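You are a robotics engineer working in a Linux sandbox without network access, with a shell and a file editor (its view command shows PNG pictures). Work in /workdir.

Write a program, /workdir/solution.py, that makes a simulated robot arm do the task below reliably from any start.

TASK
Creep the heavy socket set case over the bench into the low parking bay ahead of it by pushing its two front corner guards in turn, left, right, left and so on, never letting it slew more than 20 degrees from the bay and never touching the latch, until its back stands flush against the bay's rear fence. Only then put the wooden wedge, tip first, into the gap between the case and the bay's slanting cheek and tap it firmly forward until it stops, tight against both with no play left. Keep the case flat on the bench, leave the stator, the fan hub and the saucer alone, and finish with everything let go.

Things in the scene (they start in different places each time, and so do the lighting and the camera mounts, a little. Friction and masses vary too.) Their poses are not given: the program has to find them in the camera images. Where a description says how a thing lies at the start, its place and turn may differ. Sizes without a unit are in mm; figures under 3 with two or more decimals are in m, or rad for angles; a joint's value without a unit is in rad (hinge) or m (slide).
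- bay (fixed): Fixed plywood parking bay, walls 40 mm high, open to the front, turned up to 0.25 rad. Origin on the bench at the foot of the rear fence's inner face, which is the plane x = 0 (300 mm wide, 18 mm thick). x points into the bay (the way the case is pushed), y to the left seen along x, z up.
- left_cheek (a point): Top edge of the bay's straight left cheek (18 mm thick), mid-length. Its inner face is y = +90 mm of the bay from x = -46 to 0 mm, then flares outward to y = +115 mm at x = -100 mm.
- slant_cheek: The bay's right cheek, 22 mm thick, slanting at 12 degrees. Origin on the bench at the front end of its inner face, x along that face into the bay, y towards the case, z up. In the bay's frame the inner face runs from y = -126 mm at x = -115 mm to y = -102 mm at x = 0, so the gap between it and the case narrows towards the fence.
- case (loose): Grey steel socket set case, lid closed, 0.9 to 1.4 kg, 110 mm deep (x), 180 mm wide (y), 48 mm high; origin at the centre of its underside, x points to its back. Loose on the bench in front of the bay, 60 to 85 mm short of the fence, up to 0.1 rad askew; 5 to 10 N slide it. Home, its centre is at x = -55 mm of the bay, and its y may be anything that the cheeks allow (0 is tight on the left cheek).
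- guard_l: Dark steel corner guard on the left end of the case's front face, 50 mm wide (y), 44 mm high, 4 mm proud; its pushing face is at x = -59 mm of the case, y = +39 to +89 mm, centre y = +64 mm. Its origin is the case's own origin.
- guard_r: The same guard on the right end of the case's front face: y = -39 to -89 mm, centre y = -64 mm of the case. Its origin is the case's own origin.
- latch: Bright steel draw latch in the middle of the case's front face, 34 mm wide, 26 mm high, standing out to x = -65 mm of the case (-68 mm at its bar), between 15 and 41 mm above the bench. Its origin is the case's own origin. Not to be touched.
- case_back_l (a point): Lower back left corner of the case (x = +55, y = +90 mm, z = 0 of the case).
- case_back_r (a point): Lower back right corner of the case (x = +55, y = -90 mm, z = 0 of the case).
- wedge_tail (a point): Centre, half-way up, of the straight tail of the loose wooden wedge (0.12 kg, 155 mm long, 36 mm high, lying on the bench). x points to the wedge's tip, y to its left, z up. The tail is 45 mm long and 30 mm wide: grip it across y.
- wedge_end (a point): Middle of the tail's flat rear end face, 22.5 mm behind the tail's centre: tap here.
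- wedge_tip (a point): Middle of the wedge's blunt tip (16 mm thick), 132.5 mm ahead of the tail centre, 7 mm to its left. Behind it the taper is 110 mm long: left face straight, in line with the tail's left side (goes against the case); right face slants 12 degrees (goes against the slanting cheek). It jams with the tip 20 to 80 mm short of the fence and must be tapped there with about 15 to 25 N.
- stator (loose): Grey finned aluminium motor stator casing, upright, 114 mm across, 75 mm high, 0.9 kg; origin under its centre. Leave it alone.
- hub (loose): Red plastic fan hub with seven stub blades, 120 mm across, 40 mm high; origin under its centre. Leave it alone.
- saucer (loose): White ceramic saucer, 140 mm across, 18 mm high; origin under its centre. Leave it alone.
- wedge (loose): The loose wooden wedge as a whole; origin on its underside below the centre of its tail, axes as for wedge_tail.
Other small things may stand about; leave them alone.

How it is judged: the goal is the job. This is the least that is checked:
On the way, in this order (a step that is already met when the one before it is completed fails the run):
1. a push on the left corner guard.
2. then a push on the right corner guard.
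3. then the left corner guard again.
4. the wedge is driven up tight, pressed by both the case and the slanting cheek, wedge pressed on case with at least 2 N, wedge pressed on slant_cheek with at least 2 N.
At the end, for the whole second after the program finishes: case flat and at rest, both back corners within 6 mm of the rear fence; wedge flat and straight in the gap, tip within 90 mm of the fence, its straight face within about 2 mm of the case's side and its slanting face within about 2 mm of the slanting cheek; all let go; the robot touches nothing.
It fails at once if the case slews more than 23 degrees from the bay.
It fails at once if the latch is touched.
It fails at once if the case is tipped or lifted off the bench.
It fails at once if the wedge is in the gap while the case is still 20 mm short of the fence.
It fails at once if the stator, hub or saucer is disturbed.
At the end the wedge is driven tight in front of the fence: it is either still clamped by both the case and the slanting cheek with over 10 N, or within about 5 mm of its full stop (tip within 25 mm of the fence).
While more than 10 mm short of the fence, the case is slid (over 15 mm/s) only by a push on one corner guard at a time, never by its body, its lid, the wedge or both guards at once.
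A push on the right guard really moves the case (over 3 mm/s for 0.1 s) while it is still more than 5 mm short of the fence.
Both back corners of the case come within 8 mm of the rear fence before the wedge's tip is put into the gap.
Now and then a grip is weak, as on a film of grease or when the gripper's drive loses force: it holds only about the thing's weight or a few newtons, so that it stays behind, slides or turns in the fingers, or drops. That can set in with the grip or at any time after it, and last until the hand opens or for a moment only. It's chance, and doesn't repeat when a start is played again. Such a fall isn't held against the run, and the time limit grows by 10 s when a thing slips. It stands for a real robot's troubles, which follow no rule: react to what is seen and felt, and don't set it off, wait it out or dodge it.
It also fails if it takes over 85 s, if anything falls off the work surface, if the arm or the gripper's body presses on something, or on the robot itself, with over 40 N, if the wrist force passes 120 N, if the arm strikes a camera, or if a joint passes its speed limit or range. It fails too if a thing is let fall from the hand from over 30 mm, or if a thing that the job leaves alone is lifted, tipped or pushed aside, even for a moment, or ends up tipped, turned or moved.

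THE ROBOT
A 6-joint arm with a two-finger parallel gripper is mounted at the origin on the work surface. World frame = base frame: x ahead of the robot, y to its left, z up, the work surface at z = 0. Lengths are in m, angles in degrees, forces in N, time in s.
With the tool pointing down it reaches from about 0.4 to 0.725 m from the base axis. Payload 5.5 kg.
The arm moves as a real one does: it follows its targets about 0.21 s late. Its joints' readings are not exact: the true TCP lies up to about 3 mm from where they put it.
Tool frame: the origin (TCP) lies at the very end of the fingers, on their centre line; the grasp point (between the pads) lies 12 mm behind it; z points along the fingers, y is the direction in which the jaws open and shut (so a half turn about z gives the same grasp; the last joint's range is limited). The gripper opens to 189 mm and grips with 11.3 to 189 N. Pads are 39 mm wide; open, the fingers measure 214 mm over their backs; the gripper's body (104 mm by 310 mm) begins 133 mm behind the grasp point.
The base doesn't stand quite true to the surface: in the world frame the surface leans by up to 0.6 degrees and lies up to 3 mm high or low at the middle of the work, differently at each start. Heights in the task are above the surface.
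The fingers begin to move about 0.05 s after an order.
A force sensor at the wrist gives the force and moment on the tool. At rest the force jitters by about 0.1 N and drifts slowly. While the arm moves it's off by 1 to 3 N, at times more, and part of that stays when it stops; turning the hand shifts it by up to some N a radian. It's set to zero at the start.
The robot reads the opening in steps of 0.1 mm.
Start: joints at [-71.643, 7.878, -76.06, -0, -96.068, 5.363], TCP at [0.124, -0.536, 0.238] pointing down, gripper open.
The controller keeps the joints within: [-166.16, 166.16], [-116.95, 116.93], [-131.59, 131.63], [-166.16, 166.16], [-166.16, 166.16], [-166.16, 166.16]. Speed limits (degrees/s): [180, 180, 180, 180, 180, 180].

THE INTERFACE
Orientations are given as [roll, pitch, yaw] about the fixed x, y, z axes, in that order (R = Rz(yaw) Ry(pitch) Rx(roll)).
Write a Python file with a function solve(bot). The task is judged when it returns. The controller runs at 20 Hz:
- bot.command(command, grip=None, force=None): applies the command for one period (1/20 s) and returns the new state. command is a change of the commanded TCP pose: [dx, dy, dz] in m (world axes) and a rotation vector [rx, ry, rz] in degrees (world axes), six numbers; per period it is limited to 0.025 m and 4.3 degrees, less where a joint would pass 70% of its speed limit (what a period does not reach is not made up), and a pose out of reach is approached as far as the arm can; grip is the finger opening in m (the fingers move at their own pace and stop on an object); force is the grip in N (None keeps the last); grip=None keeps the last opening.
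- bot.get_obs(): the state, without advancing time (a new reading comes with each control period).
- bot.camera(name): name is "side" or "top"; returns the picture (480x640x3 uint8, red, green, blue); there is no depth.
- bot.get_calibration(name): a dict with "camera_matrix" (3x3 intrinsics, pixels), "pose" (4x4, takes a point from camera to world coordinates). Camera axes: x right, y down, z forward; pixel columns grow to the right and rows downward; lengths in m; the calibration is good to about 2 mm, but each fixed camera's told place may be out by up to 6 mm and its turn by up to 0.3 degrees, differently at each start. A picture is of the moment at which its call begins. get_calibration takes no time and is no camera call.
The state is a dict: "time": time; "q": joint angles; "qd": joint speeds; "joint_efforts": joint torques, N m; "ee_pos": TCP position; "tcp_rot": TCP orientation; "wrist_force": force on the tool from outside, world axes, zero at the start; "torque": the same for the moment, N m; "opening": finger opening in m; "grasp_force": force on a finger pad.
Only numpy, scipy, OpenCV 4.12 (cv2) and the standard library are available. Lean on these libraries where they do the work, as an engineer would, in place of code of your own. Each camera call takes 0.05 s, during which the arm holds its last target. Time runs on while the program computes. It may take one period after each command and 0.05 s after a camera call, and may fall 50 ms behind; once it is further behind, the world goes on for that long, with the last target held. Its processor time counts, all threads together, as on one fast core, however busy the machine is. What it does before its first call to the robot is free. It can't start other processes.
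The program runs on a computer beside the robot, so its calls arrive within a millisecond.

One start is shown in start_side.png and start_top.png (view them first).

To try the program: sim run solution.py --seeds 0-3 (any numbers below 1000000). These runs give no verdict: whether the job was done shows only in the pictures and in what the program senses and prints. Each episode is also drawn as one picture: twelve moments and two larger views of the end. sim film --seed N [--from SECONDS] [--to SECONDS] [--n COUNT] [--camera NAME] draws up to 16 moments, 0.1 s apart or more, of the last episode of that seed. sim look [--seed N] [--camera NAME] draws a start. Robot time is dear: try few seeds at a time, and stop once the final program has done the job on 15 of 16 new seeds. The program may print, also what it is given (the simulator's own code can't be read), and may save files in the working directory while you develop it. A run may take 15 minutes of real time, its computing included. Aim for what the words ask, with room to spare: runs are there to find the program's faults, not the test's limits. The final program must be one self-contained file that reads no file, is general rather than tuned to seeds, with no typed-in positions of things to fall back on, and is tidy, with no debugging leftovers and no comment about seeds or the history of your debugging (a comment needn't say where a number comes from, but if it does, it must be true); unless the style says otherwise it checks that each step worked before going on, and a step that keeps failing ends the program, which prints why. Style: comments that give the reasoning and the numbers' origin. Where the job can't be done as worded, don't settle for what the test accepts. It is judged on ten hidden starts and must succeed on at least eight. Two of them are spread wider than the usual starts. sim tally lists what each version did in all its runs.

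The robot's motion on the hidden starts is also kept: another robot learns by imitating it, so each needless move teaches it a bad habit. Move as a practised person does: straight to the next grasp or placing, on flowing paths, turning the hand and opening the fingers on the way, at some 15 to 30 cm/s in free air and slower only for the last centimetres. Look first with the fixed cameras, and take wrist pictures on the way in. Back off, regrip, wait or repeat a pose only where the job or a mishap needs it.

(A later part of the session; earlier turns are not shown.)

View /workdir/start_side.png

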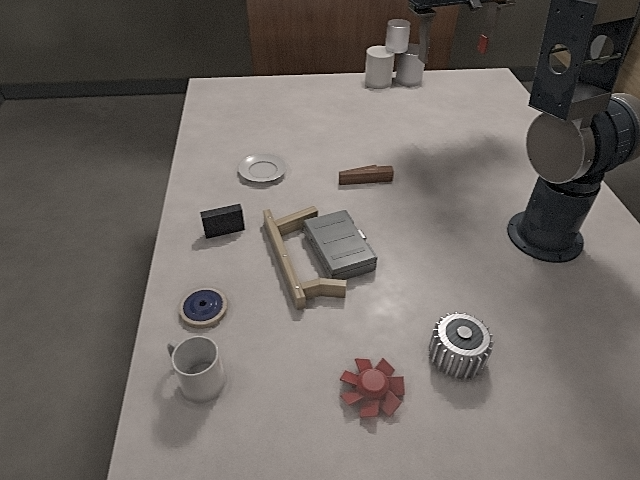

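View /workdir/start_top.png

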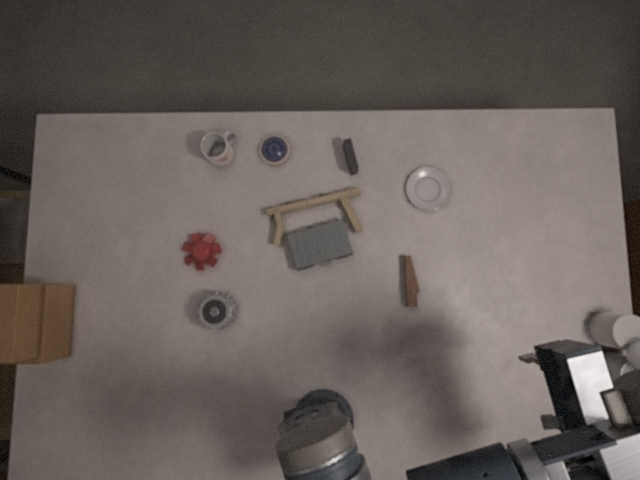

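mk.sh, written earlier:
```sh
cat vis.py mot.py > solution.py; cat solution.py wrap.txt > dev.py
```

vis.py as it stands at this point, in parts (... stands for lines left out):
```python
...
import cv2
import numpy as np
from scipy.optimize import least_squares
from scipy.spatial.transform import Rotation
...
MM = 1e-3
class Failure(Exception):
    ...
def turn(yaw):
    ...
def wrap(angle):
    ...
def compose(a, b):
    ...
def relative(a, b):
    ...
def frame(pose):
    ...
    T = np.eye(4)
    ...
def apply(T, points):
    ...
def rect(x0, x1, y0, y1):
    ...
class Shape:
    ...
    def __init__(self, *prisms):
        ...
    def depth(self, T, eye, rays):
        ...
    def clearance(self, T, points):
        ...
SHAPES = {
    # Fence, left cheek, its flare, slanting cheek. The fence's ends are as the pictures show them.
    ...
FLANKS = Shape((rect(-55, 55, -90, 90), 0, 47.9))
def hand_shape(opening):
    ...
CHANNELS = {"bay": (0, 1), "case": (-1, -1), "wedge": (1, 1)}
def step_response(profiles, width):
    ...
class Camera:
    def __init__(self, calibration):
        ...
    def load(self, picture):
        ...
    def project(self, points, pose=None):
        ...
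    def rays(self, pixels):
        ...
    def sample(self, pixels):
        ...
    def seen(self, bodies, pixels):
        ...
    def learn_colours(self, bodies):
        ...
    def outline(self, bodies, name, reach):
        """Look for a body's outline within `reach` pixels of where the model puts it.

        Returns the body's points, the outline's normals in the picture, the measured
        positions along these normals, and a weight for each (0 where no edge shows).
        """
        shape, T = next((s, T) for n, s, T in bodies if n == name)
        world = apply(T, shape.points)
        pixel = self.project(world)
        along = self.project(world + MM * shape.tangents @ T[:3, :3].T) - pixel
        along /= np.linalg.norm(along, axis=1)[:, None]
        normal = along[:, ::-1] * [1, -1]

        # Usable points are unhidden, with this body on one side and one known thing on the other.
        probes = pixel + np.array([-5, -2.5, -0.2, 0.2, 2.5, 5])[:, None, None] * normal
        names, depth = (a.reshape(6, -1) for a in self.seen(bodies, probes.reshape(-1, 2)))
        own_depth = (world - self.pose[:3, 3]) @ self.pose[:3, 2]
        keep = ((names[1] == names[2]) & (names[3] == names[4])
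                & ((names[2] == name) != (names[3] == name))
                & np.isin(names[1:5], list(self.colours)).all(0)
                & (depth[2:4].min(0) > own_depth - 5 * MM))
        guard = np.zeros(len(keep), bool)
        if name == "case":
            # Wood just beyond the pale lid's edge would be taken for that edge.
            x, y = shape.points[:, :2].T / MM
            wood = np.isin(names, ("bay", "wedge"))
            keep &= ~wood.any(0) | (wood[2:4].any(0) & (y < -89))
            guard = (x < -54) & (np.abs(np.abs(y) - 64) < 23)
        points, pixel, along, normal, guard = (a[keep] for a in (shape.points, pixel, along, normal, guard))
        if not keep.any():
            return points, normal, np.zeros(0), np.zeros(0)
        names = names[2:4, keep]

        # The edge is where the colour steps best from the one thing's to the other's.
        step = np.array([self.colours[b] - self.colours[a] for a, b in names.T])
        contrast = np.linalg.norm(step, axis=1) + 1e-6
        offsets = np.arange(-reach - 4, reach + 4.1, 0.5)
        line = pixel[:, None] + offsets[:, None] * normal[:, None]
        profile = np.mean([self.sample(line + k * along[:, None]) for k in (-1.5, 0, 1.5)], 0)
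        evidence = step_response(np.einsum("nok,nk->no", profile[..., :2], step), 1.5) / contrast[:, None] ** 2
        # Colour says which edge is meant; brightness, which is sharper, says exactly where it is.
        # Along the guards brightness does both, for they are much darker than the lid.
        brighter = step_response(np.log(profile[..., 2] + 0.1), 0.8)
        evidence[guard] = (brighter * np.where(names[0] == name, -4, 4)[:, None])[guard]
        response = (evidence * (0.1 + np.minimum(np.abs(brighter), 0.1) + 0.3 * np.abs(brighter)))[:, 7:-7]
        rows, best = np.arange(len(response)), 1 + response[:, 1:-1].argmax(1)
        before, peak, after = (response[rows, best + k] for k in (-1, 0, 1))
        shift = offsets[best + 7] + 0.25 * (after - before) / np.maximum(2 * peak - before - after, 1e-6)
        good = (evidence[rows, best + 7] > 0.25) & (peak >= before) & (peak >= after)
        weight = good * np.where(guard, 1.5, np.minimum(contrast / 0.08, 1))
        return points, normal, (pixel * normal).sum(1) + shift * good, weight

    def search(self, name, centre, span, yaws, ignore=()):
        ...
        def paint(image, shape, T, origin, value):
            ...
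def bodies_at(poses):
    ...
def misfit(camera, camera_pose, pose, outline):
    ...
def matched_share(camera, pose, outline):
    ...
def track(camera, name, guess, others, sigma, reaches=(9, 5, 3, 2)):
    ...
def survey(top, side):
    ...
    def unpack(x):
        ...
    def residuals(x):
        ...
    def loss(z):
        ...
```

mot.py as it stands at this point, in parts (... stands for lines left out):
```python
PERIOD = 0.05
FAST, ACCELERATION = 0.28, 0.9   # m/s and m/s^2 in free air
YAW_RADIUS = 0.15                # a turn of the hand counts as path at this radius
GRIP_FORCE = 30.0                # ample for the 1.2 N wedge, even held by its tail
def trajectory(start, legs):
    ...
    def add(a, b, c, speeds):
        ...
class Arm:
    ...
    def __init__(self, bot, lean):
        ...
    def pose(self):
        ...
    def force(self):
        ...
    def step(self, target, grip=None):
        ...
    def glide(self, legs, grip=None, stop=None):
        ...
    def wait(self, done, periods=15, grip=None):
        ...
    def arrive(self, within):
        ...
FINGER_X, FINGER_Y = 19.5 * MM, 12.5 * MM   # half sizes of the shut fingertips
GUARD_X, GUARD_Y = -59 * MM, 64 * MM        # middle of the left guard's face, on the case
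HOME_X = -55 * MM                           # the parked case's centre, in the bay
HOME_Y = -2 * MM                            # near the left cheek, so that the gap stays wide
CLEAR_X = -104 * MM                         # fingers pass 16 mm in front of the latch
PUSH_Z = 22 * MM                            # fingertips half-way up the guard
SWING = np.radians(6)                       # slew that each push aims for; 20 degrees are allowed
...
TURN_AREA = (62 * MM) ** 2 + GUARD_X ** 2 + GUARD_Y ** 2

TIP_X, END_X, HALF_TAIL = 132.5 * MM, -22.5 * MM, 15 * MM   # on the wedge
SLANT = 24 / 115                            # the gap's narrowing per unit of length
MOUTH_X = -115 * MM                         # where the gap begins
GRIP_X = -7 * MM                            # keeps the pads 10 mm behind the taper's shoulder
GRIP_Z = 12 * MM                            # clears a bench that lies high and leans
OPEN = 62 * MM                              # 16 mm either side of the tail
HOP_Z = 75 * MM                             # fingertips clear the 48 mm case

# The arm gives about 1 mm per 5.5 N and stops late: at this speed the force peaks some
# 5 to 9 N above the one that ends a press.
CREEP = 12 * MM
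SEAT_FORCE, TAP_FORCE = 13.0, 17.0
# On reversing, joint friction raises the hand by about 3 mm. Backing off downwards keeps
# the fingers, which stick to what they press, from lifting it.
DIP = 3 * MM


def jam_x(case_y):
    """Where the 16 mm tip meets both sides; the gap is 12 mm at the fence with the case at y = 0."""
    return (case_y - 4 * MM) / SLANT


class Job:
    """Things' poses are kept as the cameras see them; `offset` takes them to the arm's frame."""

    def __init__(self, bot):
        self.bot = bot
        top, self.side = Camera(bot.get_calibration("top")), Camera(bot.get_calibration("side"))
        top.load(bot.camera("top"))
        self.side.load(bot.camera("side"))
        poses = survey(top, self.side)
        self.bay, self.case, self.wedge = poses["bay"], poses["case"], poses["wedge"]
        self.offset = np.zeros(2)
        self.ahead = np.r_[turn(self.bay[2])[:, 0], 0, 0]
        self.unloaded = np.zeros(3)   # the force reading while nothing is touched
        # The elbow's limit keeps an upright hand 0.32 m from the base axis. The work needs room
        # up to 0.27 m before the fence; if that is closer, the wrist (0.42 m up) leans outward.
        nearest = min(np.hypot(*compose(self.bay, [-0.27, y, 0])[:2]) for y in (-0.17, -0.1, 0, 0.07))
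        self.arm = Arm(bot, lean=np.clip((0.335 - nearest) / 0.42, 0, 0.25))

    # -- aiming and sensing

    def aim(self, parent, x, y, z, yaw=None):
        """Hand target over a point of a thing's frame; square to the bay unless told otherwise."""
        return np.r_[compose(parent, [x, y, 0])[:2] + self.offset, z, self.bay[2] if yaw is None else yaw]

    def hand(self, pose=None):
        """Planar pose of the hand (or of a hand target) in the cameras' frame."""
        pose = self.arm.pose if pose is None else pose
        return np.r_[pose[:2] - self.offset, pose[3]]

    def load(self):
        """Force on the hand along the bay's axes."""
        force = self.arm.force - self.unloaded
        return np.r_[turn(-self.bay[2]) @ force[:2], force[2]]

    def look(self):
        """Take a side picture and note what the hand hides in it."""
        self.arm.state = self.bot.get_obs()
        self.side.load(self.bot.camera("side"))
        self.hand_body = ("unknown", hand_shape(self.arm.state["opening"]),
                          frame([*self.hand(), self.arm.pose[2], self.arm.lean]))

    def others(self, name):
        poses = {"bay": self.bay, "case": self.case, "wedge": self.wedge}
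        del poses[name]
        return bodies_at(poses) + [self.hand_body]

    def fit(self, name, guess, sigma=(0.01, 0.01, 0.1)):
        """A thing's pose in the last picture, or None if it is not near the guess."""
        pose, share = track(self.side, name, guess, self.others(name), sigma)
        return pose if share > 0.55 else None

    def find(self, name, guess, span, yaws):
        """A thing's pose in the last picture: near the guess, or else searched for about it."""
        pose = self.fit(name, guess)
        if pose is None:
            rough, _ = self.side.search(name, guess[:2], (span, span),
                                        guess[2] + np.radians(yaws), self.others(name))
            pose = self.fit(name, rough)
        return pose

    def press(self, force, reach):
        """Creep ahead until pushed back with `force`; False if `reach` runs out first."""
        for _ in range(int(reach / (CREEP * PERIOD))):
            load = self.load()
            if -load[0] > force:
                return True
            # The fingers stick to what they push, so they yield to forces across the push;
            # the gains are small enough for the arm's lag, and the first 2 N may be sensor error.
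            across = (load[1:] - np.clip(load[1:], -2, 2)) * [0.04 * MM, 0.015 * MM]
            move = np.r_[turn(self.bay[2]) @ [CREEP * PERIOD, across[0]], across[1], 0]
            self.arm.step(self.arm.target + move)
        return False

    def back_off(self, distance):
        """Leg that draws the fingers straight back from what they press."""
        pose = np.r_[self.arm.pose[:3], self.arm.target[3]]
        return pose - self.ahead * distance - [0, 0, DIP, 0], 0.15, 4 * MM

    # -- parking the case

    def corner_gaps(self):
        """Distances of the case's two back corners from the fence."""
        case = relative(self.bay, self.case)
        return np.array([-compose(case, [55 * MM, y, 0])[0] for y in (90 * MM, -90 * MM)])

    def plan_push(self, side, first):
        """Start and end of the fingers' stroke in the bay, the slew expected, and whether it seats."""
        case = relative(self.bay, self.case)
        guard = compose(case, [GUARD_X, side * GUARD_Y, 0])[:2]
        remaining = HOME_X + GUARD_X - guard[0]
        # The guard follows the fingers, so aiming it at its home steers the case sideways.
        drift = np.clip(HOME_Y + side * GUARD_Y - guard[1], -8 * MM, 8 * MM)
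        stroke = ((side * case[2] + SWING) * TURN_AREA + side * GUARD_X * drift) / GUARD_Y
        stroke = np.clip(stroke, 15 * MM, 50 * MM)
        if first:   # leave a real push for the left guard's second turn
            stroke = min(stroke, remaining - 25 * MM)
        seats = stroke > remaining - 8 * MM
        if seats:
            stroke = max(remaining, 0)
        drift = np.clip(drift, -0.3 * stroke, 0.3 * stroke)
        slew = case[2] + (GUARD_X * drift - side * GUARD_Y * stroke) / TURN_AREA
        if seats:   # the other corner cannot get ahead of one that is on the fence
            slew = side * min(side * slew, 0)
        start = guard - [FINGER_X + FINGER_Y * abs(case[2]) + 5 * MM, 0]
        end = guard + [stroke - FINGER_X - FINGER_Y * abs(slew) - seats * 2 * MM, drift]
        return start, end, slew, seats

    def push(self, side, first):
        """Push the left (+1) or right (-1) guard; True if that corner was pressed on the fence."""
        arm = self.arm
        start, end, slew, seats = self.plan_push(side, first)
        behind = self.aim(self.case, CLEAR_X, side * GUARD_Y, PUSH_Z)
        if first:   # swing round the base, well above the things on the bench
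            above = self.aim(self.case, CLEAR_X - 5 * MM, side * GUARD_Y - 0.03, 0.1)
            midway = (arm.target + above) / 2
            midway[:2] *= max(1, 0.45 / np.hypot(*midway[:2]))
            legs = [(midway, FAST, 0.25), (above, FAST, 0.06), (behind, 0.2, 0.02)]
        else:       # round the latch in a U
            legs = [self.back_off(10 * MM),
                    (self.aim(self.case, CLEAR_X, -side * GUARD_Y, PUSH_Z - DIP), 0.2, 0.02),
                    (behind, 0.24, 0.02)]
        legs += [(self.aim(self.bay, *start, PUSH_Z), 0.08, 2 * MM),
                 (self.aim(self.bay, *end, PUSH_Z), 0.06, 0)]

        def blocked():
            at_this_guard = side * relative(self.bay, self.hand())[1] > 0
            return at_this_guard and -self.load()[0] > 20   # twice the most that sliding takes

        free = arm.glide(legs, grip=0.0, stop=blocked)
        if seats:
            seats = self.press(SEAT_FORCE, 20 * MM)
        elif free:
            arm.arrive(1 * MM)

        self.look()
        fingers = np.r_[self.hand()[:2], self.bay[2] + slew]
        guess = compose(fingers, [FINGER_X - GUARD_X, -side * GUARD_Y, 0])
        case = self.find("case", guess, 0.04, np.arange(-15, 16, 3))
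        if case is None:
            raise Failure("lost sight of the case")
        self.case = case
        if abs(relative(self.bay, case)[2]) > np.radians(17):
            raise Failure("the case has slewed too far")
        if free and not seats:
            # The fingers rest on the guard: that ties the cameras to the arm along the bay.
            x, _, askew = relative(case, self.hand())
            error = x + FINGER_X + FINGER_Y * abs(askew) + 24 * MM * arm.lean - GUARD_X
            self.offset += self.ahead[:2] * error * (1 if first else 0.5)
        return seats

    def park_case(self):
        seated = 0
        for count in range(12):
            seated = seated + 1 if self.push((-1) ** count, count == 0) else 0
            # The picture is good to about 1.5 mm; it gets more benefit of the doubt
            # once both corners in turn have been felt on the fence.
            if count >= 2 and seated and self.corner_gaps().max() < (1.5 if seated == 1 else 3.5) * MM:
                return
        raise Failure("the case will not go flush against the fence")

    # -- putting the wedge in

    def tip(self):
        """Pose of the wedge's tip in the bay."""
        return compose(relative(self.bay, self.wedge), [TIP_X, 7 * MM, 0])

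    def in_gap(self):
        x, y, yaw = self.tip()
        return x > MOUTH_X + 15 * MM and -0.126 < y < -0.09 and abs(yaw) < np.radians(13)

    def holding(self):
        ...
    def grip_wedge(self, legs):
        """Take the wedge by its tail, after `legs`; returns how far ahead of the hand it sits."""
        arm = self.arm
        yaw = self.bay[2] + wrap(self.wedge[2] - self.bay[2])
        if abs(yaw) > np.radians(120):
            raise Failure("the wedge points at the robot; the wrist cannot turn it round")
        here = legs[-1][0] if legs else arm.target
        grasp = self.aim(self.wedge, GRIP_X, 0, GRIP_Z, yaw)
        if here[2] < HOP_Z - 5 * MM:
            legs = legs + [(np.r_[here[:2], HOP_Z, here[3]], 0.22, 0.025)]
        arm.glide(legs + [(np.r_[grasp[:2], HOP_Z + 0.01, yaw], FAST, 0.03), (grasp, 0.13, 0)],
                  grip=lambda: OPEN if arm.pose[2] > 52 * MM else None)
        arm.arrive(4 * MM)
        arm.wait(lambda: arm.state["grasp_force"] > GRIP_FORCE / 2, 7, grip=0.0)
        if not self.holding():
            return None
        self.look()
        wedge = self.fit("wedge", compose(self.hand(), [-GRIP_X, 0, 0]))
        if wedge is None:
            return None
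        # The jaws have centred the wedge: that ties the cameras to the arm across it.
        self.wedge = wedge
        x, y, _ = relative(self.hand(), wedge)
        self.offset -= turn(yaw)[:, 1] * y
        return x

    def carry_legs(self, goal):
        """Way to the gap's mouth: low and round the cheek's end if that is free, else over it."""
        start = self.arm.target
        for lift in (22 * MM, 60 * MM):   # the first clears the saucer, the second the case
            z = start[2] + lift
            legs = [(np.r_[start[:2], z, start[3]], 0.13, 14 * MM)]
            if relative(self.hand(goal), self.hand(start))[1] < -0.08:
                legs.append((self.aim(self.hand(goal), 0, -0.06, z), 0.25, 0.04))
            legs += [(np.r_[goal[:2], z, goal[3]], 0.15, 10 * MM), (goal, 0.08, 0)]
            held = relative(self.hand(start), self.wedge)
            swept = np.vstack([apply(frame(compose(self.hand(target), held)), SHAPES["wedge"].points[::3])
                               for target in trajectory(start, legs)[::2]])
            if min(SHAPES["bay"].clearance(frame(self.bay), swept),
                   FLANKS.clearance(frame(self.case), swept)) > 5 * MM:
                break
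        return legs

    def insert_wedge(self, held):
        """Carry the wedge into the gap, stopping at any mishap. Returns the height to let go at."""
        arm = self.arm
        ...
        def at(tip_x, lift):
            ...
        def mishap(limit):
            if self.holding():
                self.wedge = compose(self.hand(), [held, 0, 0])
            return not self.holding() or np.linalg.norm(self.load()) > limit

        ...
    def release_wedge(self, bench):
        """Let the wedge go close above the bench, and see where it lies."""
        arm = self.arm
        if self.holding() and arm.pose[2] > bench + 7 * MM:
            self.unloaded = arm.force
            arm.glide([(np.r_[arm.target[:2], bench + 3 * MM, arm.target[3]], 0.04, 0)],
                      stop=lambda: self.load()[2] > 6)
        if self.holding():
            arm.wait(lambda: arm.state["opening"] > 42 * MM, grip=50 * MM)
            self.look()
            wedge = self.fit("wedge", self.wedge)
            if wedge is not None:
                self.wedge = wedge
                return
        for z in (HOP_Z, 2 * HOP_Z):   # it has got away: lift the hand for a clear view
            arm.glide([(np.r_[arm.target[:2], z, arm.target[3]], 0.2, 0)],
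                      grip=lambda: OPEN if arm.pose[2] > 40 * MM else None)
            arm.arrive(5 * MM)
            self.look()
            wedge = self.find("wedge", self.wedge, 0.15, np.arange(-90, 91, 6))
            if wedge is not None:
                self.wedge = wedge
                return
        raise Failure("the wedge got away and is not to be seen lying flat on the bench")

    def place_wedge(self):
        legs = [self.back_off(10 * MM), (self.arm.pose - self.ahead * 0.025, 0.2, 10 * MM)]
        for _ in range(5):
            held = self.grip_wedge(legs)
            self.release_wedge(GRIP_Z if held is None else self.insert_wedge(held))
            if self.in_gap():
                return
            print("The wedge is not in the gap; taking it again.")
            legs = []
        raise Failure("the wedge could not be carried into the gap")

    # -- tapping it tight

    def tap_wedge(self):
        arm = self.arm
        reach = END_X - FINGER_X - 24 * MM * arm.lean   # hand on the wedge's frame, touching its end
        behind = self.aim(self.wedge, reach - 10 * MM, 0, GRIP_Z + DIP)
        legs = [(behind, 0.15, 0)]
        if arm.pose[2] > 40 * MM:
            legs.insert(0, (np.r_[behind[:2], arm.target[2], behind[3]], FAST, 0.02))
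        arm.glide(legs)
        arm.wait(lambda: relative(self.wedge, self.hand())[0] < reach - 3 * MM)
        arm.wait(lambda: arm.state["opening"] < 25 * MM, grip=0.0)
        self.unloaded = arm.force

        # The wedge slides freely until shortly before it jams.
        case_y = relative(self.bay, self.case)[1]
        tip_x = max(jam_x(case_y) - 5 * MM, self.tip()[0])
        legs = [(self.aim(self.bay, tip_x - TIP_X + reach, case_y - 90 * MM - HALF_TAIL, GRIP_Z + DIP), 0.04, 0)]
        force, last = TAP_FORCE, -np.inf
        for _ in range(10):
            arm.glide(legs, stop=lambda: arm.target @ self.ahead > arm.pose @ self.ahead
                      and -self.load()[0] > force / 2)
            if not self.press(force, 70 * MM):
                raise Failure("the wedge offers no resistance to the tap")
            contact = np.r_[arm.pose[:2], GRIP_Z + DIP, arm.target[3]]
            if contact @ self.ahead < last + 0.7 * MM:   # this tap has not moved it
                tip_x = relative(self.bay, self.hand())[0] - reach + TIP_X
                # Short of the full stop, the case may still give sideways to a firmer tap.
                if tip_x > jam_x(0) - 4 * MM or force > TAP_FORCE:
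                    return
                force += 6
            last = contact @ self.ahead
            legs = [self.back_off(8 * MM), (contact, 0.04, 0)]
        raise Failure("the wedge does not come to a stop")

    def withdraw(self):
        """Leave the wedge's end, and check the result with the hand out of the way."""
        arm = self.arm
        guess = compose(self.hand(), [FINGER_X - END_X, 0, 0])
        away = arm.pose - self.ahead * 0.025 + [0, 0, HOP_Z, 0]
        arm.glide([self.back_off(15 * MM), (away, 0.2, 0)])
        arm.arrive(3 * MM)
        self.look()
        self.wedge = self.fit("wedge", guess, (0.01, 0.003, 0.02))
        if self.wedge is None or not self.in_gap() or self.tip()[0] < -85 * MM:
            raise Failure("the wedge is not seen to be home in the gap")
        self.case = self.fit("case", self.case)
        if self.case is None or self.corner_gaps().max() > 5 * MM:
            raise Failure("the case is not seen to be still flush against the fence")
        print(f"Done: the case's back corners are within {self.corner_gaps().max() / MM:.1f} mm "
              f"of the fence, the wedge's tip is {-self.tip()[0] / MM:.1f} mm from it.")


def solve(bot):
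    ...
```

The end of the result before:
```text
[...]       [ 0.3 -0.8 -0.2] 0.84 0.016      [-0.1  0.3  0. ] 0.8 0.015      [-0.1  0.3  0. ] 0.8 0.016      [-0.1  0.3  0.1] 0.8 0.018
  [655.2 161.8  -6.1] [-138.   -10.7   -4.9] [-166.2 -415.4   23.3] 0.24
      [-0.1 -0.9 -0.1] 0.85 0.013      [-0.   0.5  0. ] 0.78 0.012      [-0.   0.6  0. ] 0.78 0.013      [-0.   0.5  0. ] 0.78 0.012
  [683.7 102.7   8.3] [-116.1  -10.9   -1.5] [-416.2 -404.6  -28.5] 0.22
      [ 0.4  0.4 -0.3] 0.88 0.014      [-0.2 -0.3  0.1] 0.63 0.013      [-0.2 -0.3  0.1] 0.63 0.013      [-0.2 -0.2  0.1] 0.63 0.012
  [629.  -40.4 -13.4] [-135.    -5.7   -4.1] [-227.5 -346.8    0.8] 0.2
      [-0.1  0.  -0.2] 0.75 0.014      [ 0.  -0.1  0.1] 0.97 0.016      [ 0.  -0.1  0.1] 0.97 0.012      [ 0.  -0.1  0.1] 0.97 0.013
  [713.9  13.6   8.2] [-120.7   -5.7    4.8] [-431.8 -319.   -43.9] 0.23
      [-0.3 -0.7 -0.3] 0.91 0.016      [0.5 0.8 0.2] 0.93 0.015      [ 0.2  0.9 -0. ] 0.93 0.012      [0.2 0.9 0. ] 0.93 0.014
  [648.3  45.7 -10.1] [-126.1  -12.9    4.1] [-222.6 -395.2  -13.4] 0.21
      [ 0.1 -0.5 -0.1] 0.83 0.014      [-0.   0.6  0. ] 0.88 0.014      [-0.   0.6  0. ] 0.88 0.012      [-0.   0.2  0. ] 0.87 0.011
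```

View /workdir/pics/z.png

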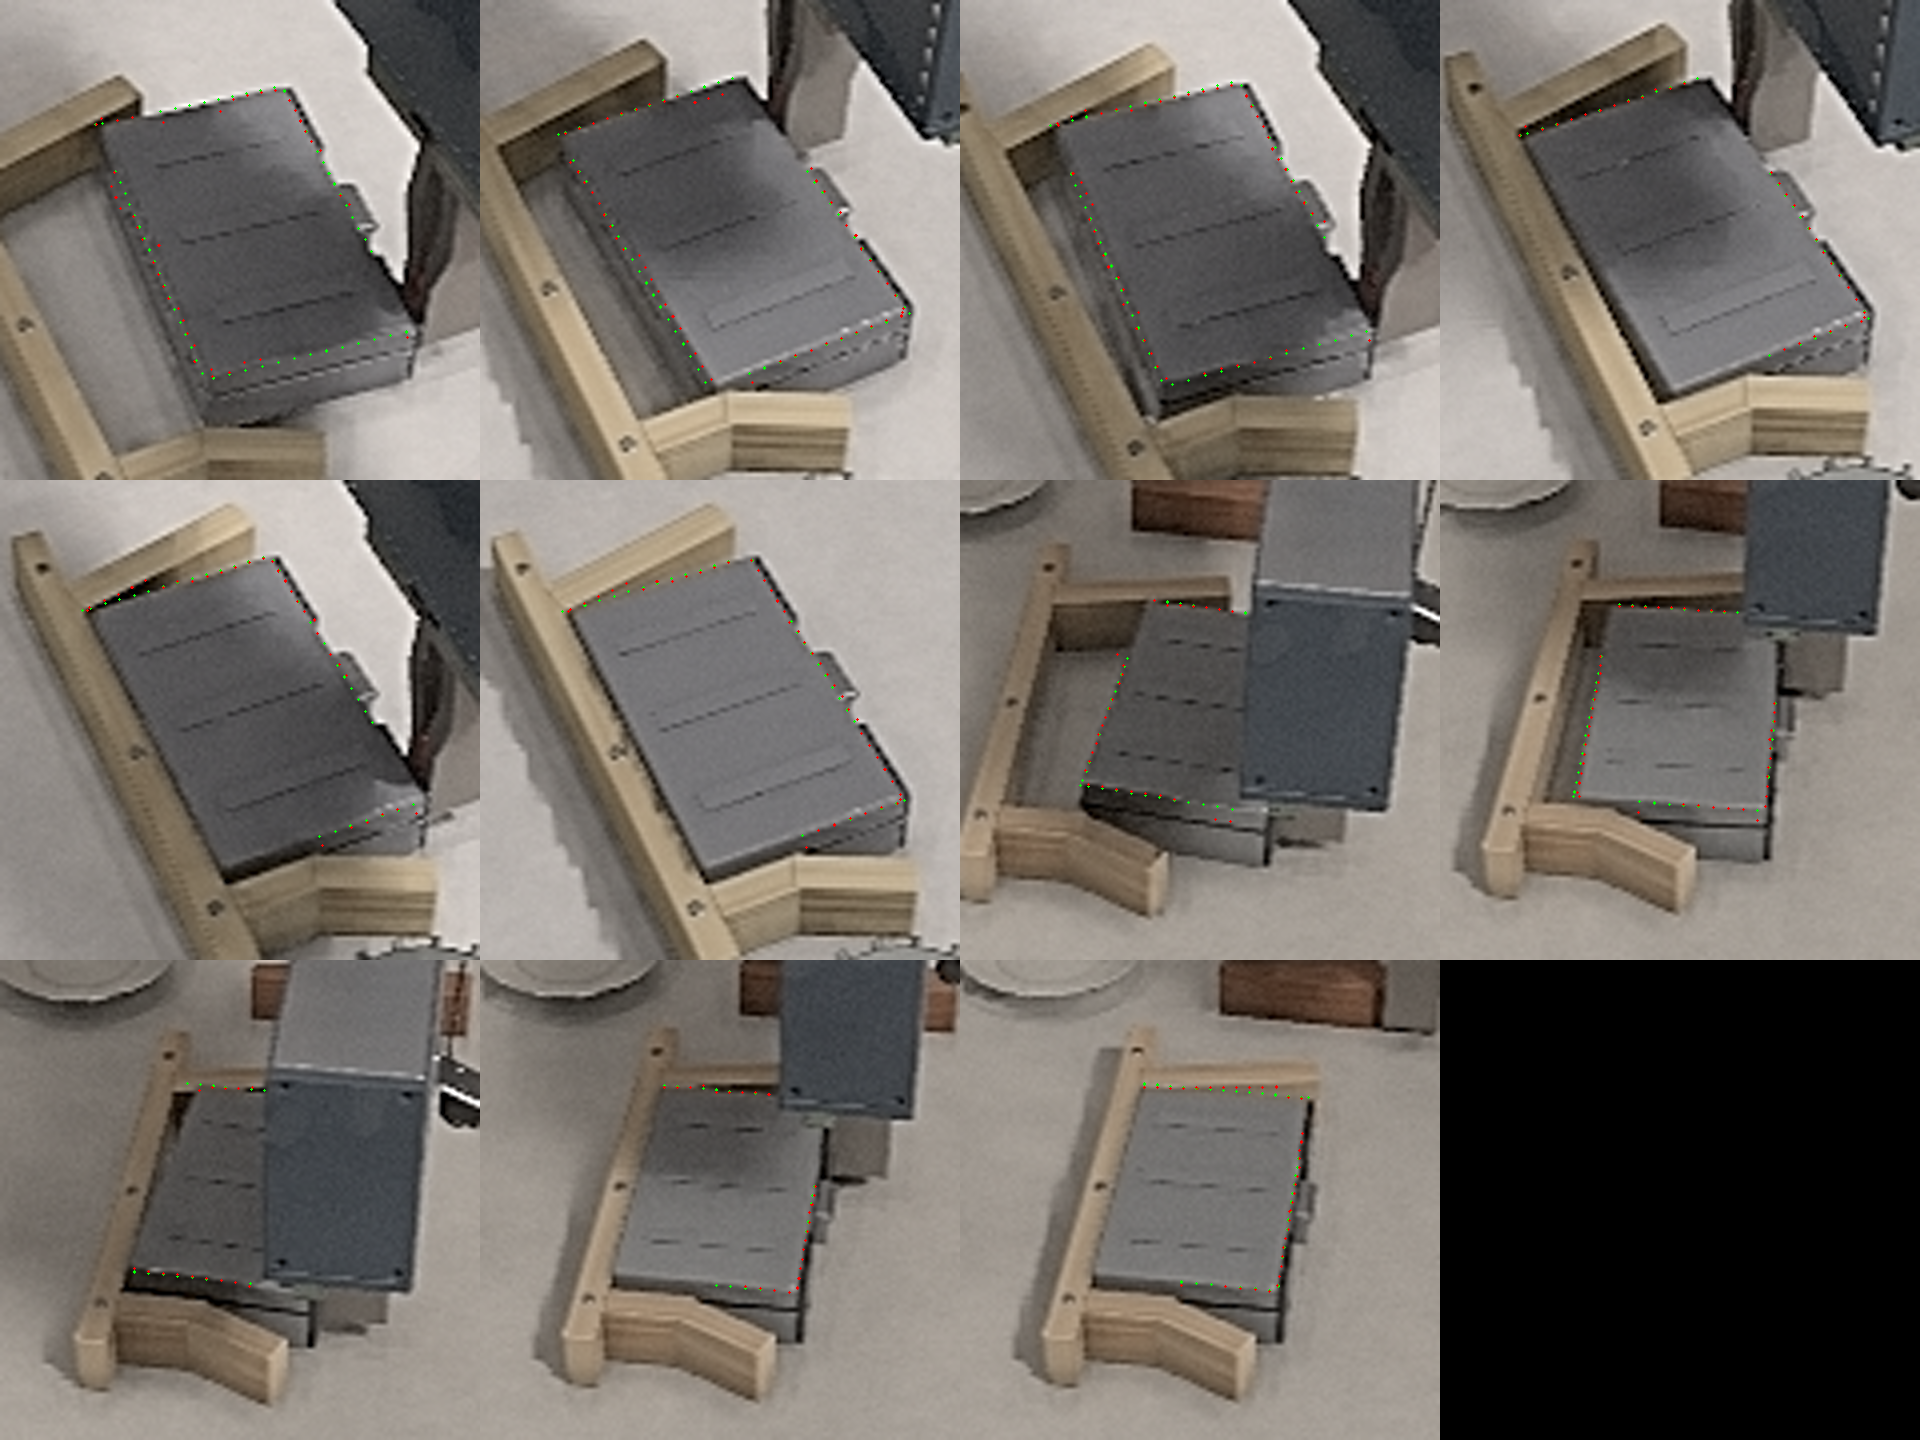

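```bash
cd /workdir; python3 - <<'E'
s=open('vis.py').read()
a=s.index("        guard = np.zeros(len(keep), bool)");b=s.index("        if not keep.any():")
s=s[:a]+'''        guard, trust = np.zeros(len(keep), bool), np.ones(len(keep))
        if name == "case":
            x, y = shape.points[:, :2].T / MM
            guard = (x < -54) & (np.abs(np.abs(y) - 64) < 23)
            # Wood just beyond the lid's pale back or left edge is easily taken for that edge.
            trust[(names == "bay").any(0) & (y > -89)] = 0.3
        points, pixel, along, normal, guard, trust = (
            a[keep] for a in (shape.points, pixel, along, normal, guard, trust))
'''+s[b:]
s=s.replace("weight = good * np.where(guard, 1.5, np.minimum(contrast / 0.08, 1))","weight = good * trust * np.where(guard, 1.2, np.minimum(contrast / 0.08, 1))")
open('vis.py','w').write(s)

m=open('mot.py').read()
def rep(a,b):
    global m
    assert m.count(a)==1,a
    m=m.replace(a,b)
def between(a,b,new):
    global m
    i=m.index(a);j=m.index(b,i);m=m[:i]+new+m[j:]
rep("share > 0.55","share > 0.45")
between("    def find(","    def back_off(",'''    def press(self, force, reach, slant=0.0):
        """Creep ahead until pushed back with `force`, then ease off; False if `reach` runs out."""
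        arm = self.arm
        for _ in range(int(reach / (CREEP * PERIOD))):
            load = self.load()
            if -load[0] > force:
                arm.step(np.r_[arm.pose[:2], arm.target[2:]] - self.ahead * 2 * MM)
                return True
            # The fingers stick to what they push, so they yield to forces across the push;
            # the gains are small enough for the arm's lag, and the first 2 N may be sensor error.
            aside, up = (load[1:] - np.clip(load[1:], -2, 2)) * [0.04 * MM, 0.015 * MM]
            move = turn(self.bay[2]) @ [CREEP * PERIOD, CREEP * PERIOD * slant + aside]
            arm.step(arm.target + np.r_[move, up, 0])
        return False

''')
rep("SEAT_FORCE, TAP_FORCE = 13.0, 17.0","SEAT_FORCE, TAP_FORCE = 13.0, 16.0")
rep(" - seats * 2 * MM, drift]"," - seats * MM, drift]")
between("        self.look()\n        fingers","    # -- putting the wedge in",'''        self.look()
        fingers = np.r_[self.hand()[:2], self.bay[2] + slew]
        expected = compose(fingers, [self.finger_reach() - GUARD_X, -side * GUARD_Y, 0])
        seen = self.fit("case", expected)
        # One bad picture is bridged by the fingers' own position and the expected turn.
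        self.blind = self.blind + 1 if seen is None else 0
        if self.blind > 1:
            raise Failure("lost sight of the case")
        self.case = expected if seen is None else seen
        if abs(relative(self.bay, self.case)[2]) > np.radians(17):
            raise Failure("the case has slewed too far")
        if first:
            # The fingers rest on the guard: that ties the cameras to the arm along the bay.
            x, _, askew = relative(self.case, self.hand())
            self.offset += self.ahead[:2] * (x + self.finger_reach() + FINGER_Y * abs(askew) - GUARD_X)
        return seats and self.corner_gaps().min() < 6 * MM

    def park_case(self):
        seated = 0
        for count in range(12):
            seated = seated + 1 if self.push((-1) ** count, count == 0) else 0
            # Flush: both corners in turn were felt on the fence, and the picture shows no slew
            # beyond its own error of about a degree.
            if count >= 2 and seated >= 2 and abs(relative(self.bay, self.case)[2]) < np.radians(1.4):
                # The parked case is a better tie between arm and bay than the first touch.
                x = relative(self.bay, self.hand())[0]
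                self.offset += self.ahead[:2] * (x + self.finger_reach() - GUARD_X - HOME_X)
                return
        raise Failure("the case will not go flush against the fence")

''')
rep('''    def load(self):
''','''    def finger_reach(self):
        """From the TCP to what the fingers push; leaning, they touch it about 22 mm up."""
        return FINGER_X + 22 * MM * self.arm.lean

    def load(self):
''')
rep("start = guard - [FINGER_X + ","start = guard - [self.finger_reach() + ")
rep("[stroke - FINGER_X - FINGER_Y","[stroke - self.finger_reach() - FINGER_Y")
rep("        self.unloaded = np.zeros(3) ","        self.blind = 0                # pushes in a row after which the case was not seen\n        self.unloaded = np.zeros(3) ")
rep('''        self.wedge = wedge
        x, y, _''','''        self.wedge = wedge
        case = self.fit("case", self.case)   # seen best now, with the hand away from it
        if case is not None:
            self.case = case
        x, y, _''')
between("        if self.holding():\n            arm.wait(lambda: arm.state[\"opening\"] > 42","    def place_wedge",'''        placed = self.holding() and self.in_gap()
        if self.holding():
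            arm.wait(lambda: arm.state["opening"] > 40 * MM, grip=50 * MM)
        if not placed:
            self.find_wedge()

    def find_wedge(self):
        """After a mishap: lift the hand for a clear view, and search where the wedge was last."""
        arm = self.arm
        for z in (HOP_Z, 2 * HOP_Z):
            arm.glide([(np.r_[arm.target[:2], z, arm.target[3]], 0.2, 0)],
                      grip=lambda: OPEN if arm.pose[2] > 40 * MM else None)
            arm.arrive(5 * MM)
            self.look()
            others = self.others("wedge")
            rough, _ = self.side.search("wedge", self.wedge[:2], (0.15, 0.15),
                                        self.wedge[2] + np.radians(np.arange(-90, 91, 6)), others)
            wedge, share = max((track(self.side, "wedge", guess, others, (0.01, 0.01, 0.1))
                                for guess in (self.wedge, rough)), key=lambda fit: fit[1])
            if share > 0.6:
                self.wedge = wedge
                return
        raise Failure("the wedge got away and is not to be seen lying flat on the bench")

''')
rep('"""Let the wedge go close above the bench, and see where it lies."""','"""Let the wedge go close above the bench; unless that is in the gap, see where it lies."""')
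between("    def tap_wedge","    def withdraw",'''    def get_behind_wedge(self):
        """Slide the open fingers off the tail and shut them behind its end."""
        arm = self.arm
        for margin in (10 * MM, 25 * MM):
            behind = self.aim(self.wedge, END_X - self.finger_reach() - margin, 0, TAP_Z)
            legs = [(behind, 0.15, 0)]
            if arm.pose[2] > 40 * MM:
                legs.insert(0, (np.r_[behind[:2], arm.target[2], behind[3]], FAST, 0.02))
            arm.glide(legs)
            arm.arrive(7 * MM)
            if arm.wait(lambda: arm.state["opening"] < 22 * MM, 8, grip=0.0):
                return
            arm.wait(lambda: arm.state["opening"] > 40 * MM, grip=50 * MM)   # caught the tail
        raise Failure("the fingers cannot get behind the wedge")

    def tap_wedge(self):
        arm = self.arm
        self.get_behind_wedge()
        self.unloaded = arm.force
        hand_to_tip = self.finger_reach() - END_X + TIP_X

        # The wedge slides freely until shortly before it jams.
        case_y = min(relative(self.bay, self.case)[1], 0)
        tip_x = max(jam_x(case_y) - 4 * MM, self.tip()[0])
        arm.glide([(self.aim(self.bay, tip_x - hand_to_tip, case_y - 90 * MM - HALF_TAIL, TAP_Z), 0.04, 0)],
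                  stop=lambda: -self.load()[0] > TAP_FORCE / 2)

        force, last = TAP_FORCE, -np.inf
        for _ in range(10):
            # Along the cheek, which is the way the wedge goes while it shoves the case over.
            if not self.press(force, 70 * MM, SLANT):
                raise Failure("the wedge offers no resistance to the tap")
            contact = np.r_[arm.pose[:2], TAP_Z, arm.target[3]]
            tip_x = relative(self.bay, self.hand())[0] + hand_to_tip
            if tip_x < last + 1 * MM:   # this tap has not moved it
                # Short of the full stop, the case may still give sideways to a firmer tap.
                if tip_x > jam_x(0) - 4 * MM or force > TAP_FORCE:
                    return
                force += 7
            last = tip_x
            arm.glide([self.back_off(9 * MM)])
            arm.wait(lambda: -self.load()[0] < 4, 5)
            arm.glide([(contact, 0.04, 0)])
        raise Failure("the wedge does not come to a stop")

''')
rep("HOP_Z = 75","TAP_Z = 15 * MM                             # fingers cover the upper half of the wedge's end\nHOP_Z = 75")
rep("[FINGER_X - END_X, 0, 0]","[self.finger_reach() - END_X, 0, 0]")
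rep("self.corner_gaps().max() > 5 * MM","self.corner_gaps().max() > 6 * MM")
between('        print(f"Done','\n\ndef solve','''        print(f"Done: the case is parked and the wedge's tip is {-self.tip()[0] / MM:.0f} mm from the fence.")
''')
open('mot.py','w').write(m)
w=open('wrap.txt').read().replace("def _press(s, f, r):\n    x = _p(s, f, r)","def _press(s, f, *r):\n    x = _p(s, f, *r)")
open('wrap.txt','w').write(w)
E
sh mk.sh; python3 rp.py data/r_15951081879.pkl data/r_15951082113.pkl; sim run dev.py --seeds 2-5
```

```text
data/r_15951081879.pkl [-129.6  -10.    -0.8]
  4.8 [-196.    59.6   -0. ] ([-121.0, -13.0, -6.3], 0.58) ([-121.0, -13.0, -6.3], 0.58) ([-121.1, -13.0, -6.2], 0.58)
  7.2 [-168.7  -66.3    0. ] ([-89.1, -0.9, 1.7], 0.85) ([-89.1, -0.9, 1.8], 0.85) ([-89.1, -0.9, 1.7], 0.85)
  9.3 [-150.7   61.8   -0. ] ([-75.7, -7.8, -4.1], 0.77) ([-75.0, -7.8, -4.6], 0.76) ([-75.6, -7.8, -4.1], 0.75)
  11.7 [-134.9  -66.3    0. ] ([-55.9, -1.1, 1.5], 0.86) ([-55.8, -1.1, 1.5], 0.87) ([-55.9, -1.1, 1.5], 0.86)
  13.8 [-133.8   62.3    0.1] ([-50.9, -3.9, -0.8], 0.79) ([-50.8, -3.7, -0.9], 0.84) ([-50.9, -3.9, -0.9], 0.79)
  17.6 [-374.5 -450.8    1.1] ([-51.9, -3.6, 0.0], 0.94) ([-51.8, -3.6, 0.0], 0.94) ([-51.9, -3.6, 0.0], 0.94)
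data/r_15951082113.pkl [-119.    -6.4    2.7]
  4.3 [-183.1   60.8    0. ] ([-108.5, -9.6, -5.4], 0.79) ([-108.6, -9.5, -5.5], 0.81) ([-108.6, -9.5, -5.5], 0.8)
  6.7 [-158.8  -66.4    0. ] ([-79.9, -0.8, 1.7], 0.91) ([-79.8, -0.8, 1.7], 0.91) ([-79.9, -0.7, 1.6], 0.91)
  8.8 [-138.3   61.3    0. ] ([-60.7, -9.2, -3.8], 0.82) ([-60.6, -9.2, -3.8], 0.82) ([-61.1, -8.7, -4.2], 0.85)
  10.8 [-136.3  -66.5    0.1] ([-54.9, -3.8, -0.4], 0.98) ([-54.9, -3.8, -0.4], 0.98) ([-55.1, -4.2, -0.5], 0.92)
  13.3 [-173.7 -255.9   -2. ] ([-54.6, -5.4, -0.1], 0.96) ([-54.6, -5.5, -0.1], 0.96) ([-54.6, -5.4, -0.1], 0.96)
seed 2: ran (24.84 s, 0.14 s of it while the program computed)
  peaks (forces smoothed over 0.04 s; joint_speed as a share of its limit): {'wrist_N': 38.29, 'joint_speed': 0.22}
  printed:
    0.2 __init__ [603.5, 9.3, -12.0] [-123.8, -8.1, -4.5] [-64.9, -387.3, -1.1] lean 2.0
    4.4 push 1 False [-112.1, -8.6, -13.3] [37.9 79.3] hand [-82.3, 52.9, 13.3] off [-4.9, 1.0] [-1.3  0.5 -1.4] sh 0.57
    7.0 push -1 False [-75.4, -2.1, 2.5] [24.3 16.6] hand [-83.6, -59.9, -2.5] off [-4.9, 1.0] [-2.8 -1.3 -0.4] sh 0.83
    8.9 push 1 True [-59.8, -6.7, -4.3] [-1.7 11.6] hand [-85.3, 62.6, 4.2] off [-4.9, 1.0] [-24.8   0.8  18.6] sh 0.82
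    10.7 push -1 True [-54.7, -3.9, -0.1] [-0.5 -0. ] hand [-83.3, -62.5, 0.2] off [-4.9, 1.0] [-17.9   8.1  10.8] sh 0.96
    13.6 grip_wedge 0.00886818031061378 off [-10.3, -4.8] z 13.1 sh 0.96
    17.3 insert_wedge bench 13.3 off [-10.4, -5.0] [-56.4, -103.6, 0.1] [-2.8  4.1  0.4] [1.1, 0.1, -0.1, -0.1, -0.4] sh 1.00
    17.4 release_wedge [-56.4, -103.6, 0.1] sh 1.00
    21.3 tap 16.0 [-20.3, -102.6, -0.1] [-30.7  -1.3  27.2]
    22.4 tap 16.0 [-20.1, -102.5, -0.0] [-19.5  -4.1   6.5]
    Done: the case is parked and the wedge's tip is 18 mm from the fence.
    23.5 withdraw [-18.2, -99.7, 0.0] [-54.8, 1.7, 0.1]
    /workdir/data/r_16175846585.pkl
seed 3: ran (26.52 s, 0.17 s of it while the program computed)
  peaks (forces smoothed over 0.04 s; joint_speed as a share of its limit): {'wrist_N': 27.98, 'joint_speed': 0.26}
  printed:
    0.3 __init__ [704.6, 55.4, 2.1] [-139.1, -9.3, -3.8] [-209.3, -338.8, 17.5] lean 0.0
    4.4 push 1 False [-129.7, -6.3, -8.2] [62.5 88. ] hand [-80.3, 57.5, 8.2] off [-0.2, -0.0] [-2.   0.6 -2. ] sh 0.74
    6.8 push -1 False [-102.2, -2.8, 4.0] [53.6 41.1] hand [-80.8, -57.8, -4.0] off [-0.2, -0.0] [-2.6 -0.9 -0.4] sh 0.98
    9.0 push 1 False [-85.7, -7.6, -6.7] [20.5 41.7] hand [-82.5, 60.7, 6.8] off [-0.2, -0.0] [-2.   1.3 -2.1] sh 0.80
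    11.2 push -1 True [-59.7, -1.7, 2.1] [8.1 1.4] hand [-81.2, -61.3, -2.1] off [-0.2, -0.0] [-19.3  -0.1  13.2] sh 0.89
    13.0 push 1 True [-56.0, -2.7, -0.9] [-0.4  2.4] hand [-82.7, 63.0, 0.9] off [-0.2, -0.0] [-23.4  -2.8  19.6] sh 0.98
    16.2 grip_wedge 0.0069779293494050265 off [-5.6, 3.2] z 13.1 sh 0.99
    19.5 insert_wedge bench 14.4 off [-5.6, 2.8] [-47.1, -102.4, -0.0] [ 0.6 -2.3  0.3] [2.5, 0.5, 0.0, -1.4, 0.1] sh 0.93
    19.7 release_wedge [-47.1, -102.4, -0.0] sh 0.93
    22.9 tap 16.0 [-18.4, -104.7, -0.0] [-20.3  -6.   16.7]
    24.1 tap 16.0 [-18.1, -104.7, 0.1] [-18.4  -0.2   2.9]
    Done: the case is parked and the wedge's tip is 22 mm from the fence.
    25.2 withdraw [-21.7, -98.5, 0.1] [-56.2, 1.0, -0.1]
    /workdir/data/r_16176079600.pkl
seed 4: ran (24.03 s, 0.13 s of it while the program computed)
  peaks (forces smoothed over 0.04 s; joint_speed as a share of its limit): {'wrist_N': 32.33, 'joint_speed': 0.23}
  printed:
    0.2 __init__ [651.1, -20.3, -11.9] [-125.0, -10.5, -3.8] [-119.6, -285.7, 8.6] lean 0.0
    4.3 push 1 False [-119.0, -12.3, -9.6] [49.7 79.8] hand [-80.6, 61.3, 9.6] off [1.1, -0.2] [-0.5  0.6 -1.7] sh 0.94
    6.9 push -1 False [-83.2, -1.0, 1.2] [30.2 26.3] hand [-79.3, -63.8, -1.2] off [1.1, -0.2] [-1.5 -1.6 -1.9] sh 0.97
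    9.0 push 1 True [-63.3, -9.4, -5.8] [-0.5 17.6] hand [-81.8, 62.9, 5.8] off [1.1, -0.2] [-21.    4.   14.6] sh 0.96
    10.9 push -1 True [-56.0, -5.2, -0.6] [0.1 1.9] hand [-79.7, -61.7, 0.6] off [1.1, -0.2] [-22.6   5.9  18.9] sh 0.98
    13.5 grip_wedge 0.007102562804817991 off [-1.5, 2.1] z 13.0 sh 1.00
    16.7 insert_wedge bench 14.3 off [-1.7, 1.3] [-54.3, -103.8, -0.0] [-0.6 -2.8  0.1] [0.6, 0.7, -0.1, -1.2, -1.1] sh 1.00
    16.9 release_wedge [-54.3, -103.8, -0.0] sh 1.00
    20.4 tap 16.0 [-19.7, -103.8, -0.0] [-24.1  -5.8  24.6]
    21.6 tap 16.0 [-19.6, -103.2, 0.1] [-22.1  -3.    9.3]
    Done: the case is parked and the wedge's tip is 20 mm from the fence.
    22.7 withdraw [-19.6, -99.9, 0.1] [-55.6, -0.4, -0.3]
    /workdir/data/r_16175991691.pkl
seed 5: ran (24.09 s, 0.14 s of it while the program computed)
  peaks (forces smoothed over 0.04 s; joint_speed as a share of its limit): {'wrist_N': 94.24, 'joint_speed': 0.21}
  printed:
    0.2 __init__ [655.1, 161.8, -6.1] [-138.3, -10.8, -5.0] [-166.0, -415.3, 23.3] lean 0.0
    4.8 push 1 False [-131.3, -12.6, -11.0] [60.1 94.4] hand [-80.9, 60.6, 10.9] off [0.0, -0.0] [-1.9  0.  -1.8] sh 0.76
    7.5 push -1 False [-97.6, -1.1, 4.4] [49.6 35.9] hand [-80.8, -62.1, -4.4] off [0.0, -0.0] [-19.1 -19.8  12.8] sh 0.78
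    9.1 push 1 False [-96.5, -2.7, 6.9] [52.8 31.1] hand [-79.5, 71.6, -6.8] off [0.0, -0.0] [-25.9  -3.3  23.2] sh 0.64
    11.3 push -1 False [-90.1, -4.6, 8.6] [49.2 22.3] hand [-81.2, -60.5, -8.7] off [0.0, -0.0] [-28.5 -38.5  19.7] sh 0.84
    12.9 push 1 False [-86.6, -6.1, 11.8] [51.2 14.2] hand [-81.8, 74.5, -11.8] off [0.0, -0.0] [-43.1 -11.2  40.4] sh 0.72
    14.6 push -1 False [-82.6, -7.1, 13.1] [49.5  8.7] hand [-83.1, -58.5, -13.2] off [0.0, -0.0] [-19.  -30.9  14.3] sh 0.86
    16.2 push 1 True [-79.7, -8.1, 15.0] [49.9  3.2] hand [-83.4, 73.2, -15.0] off [0.0, -0.0] [-50.1 -19.1  49.1] sh 0.71
    17.9 push -1 True [-77.6, -9.1, 16.0] [49.6 -0.1] hand [-83.4, -57.4, -16.0] off [0.0, -0.0] [-24.   -9.7  17.2] sh 0.81
    19.5 push 1 True [-77.3, -9.3, 17.0] [50.9 -1.6] hand [-82.9, 70.5, -17.0] off [0.0, -0.0] [-42.2 -21.5  43.6] sh 0.65
    21.1 push -1 True [-77.7, -9.3, 16.0] [49.7 -0. ] hand [-83.4, -59.2, -16.0] off [0.0, -0.0] [-20.4  -6.3  17. ] sh 0.77
    Stopped: the case has slewed too far.
    /workdir/data/r_16175915141.pkl
seed 2 drawn, picture: /workdir/pics/film_20_2.png
seed 3 drawn, picture: /workdir/pics/film_20_3.png
seed 4 drawn, picture: /workdir/pics/film_20_4.png
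seed 5 drawn, picture: /workdir/pics/film_20_5.png
4 run
```

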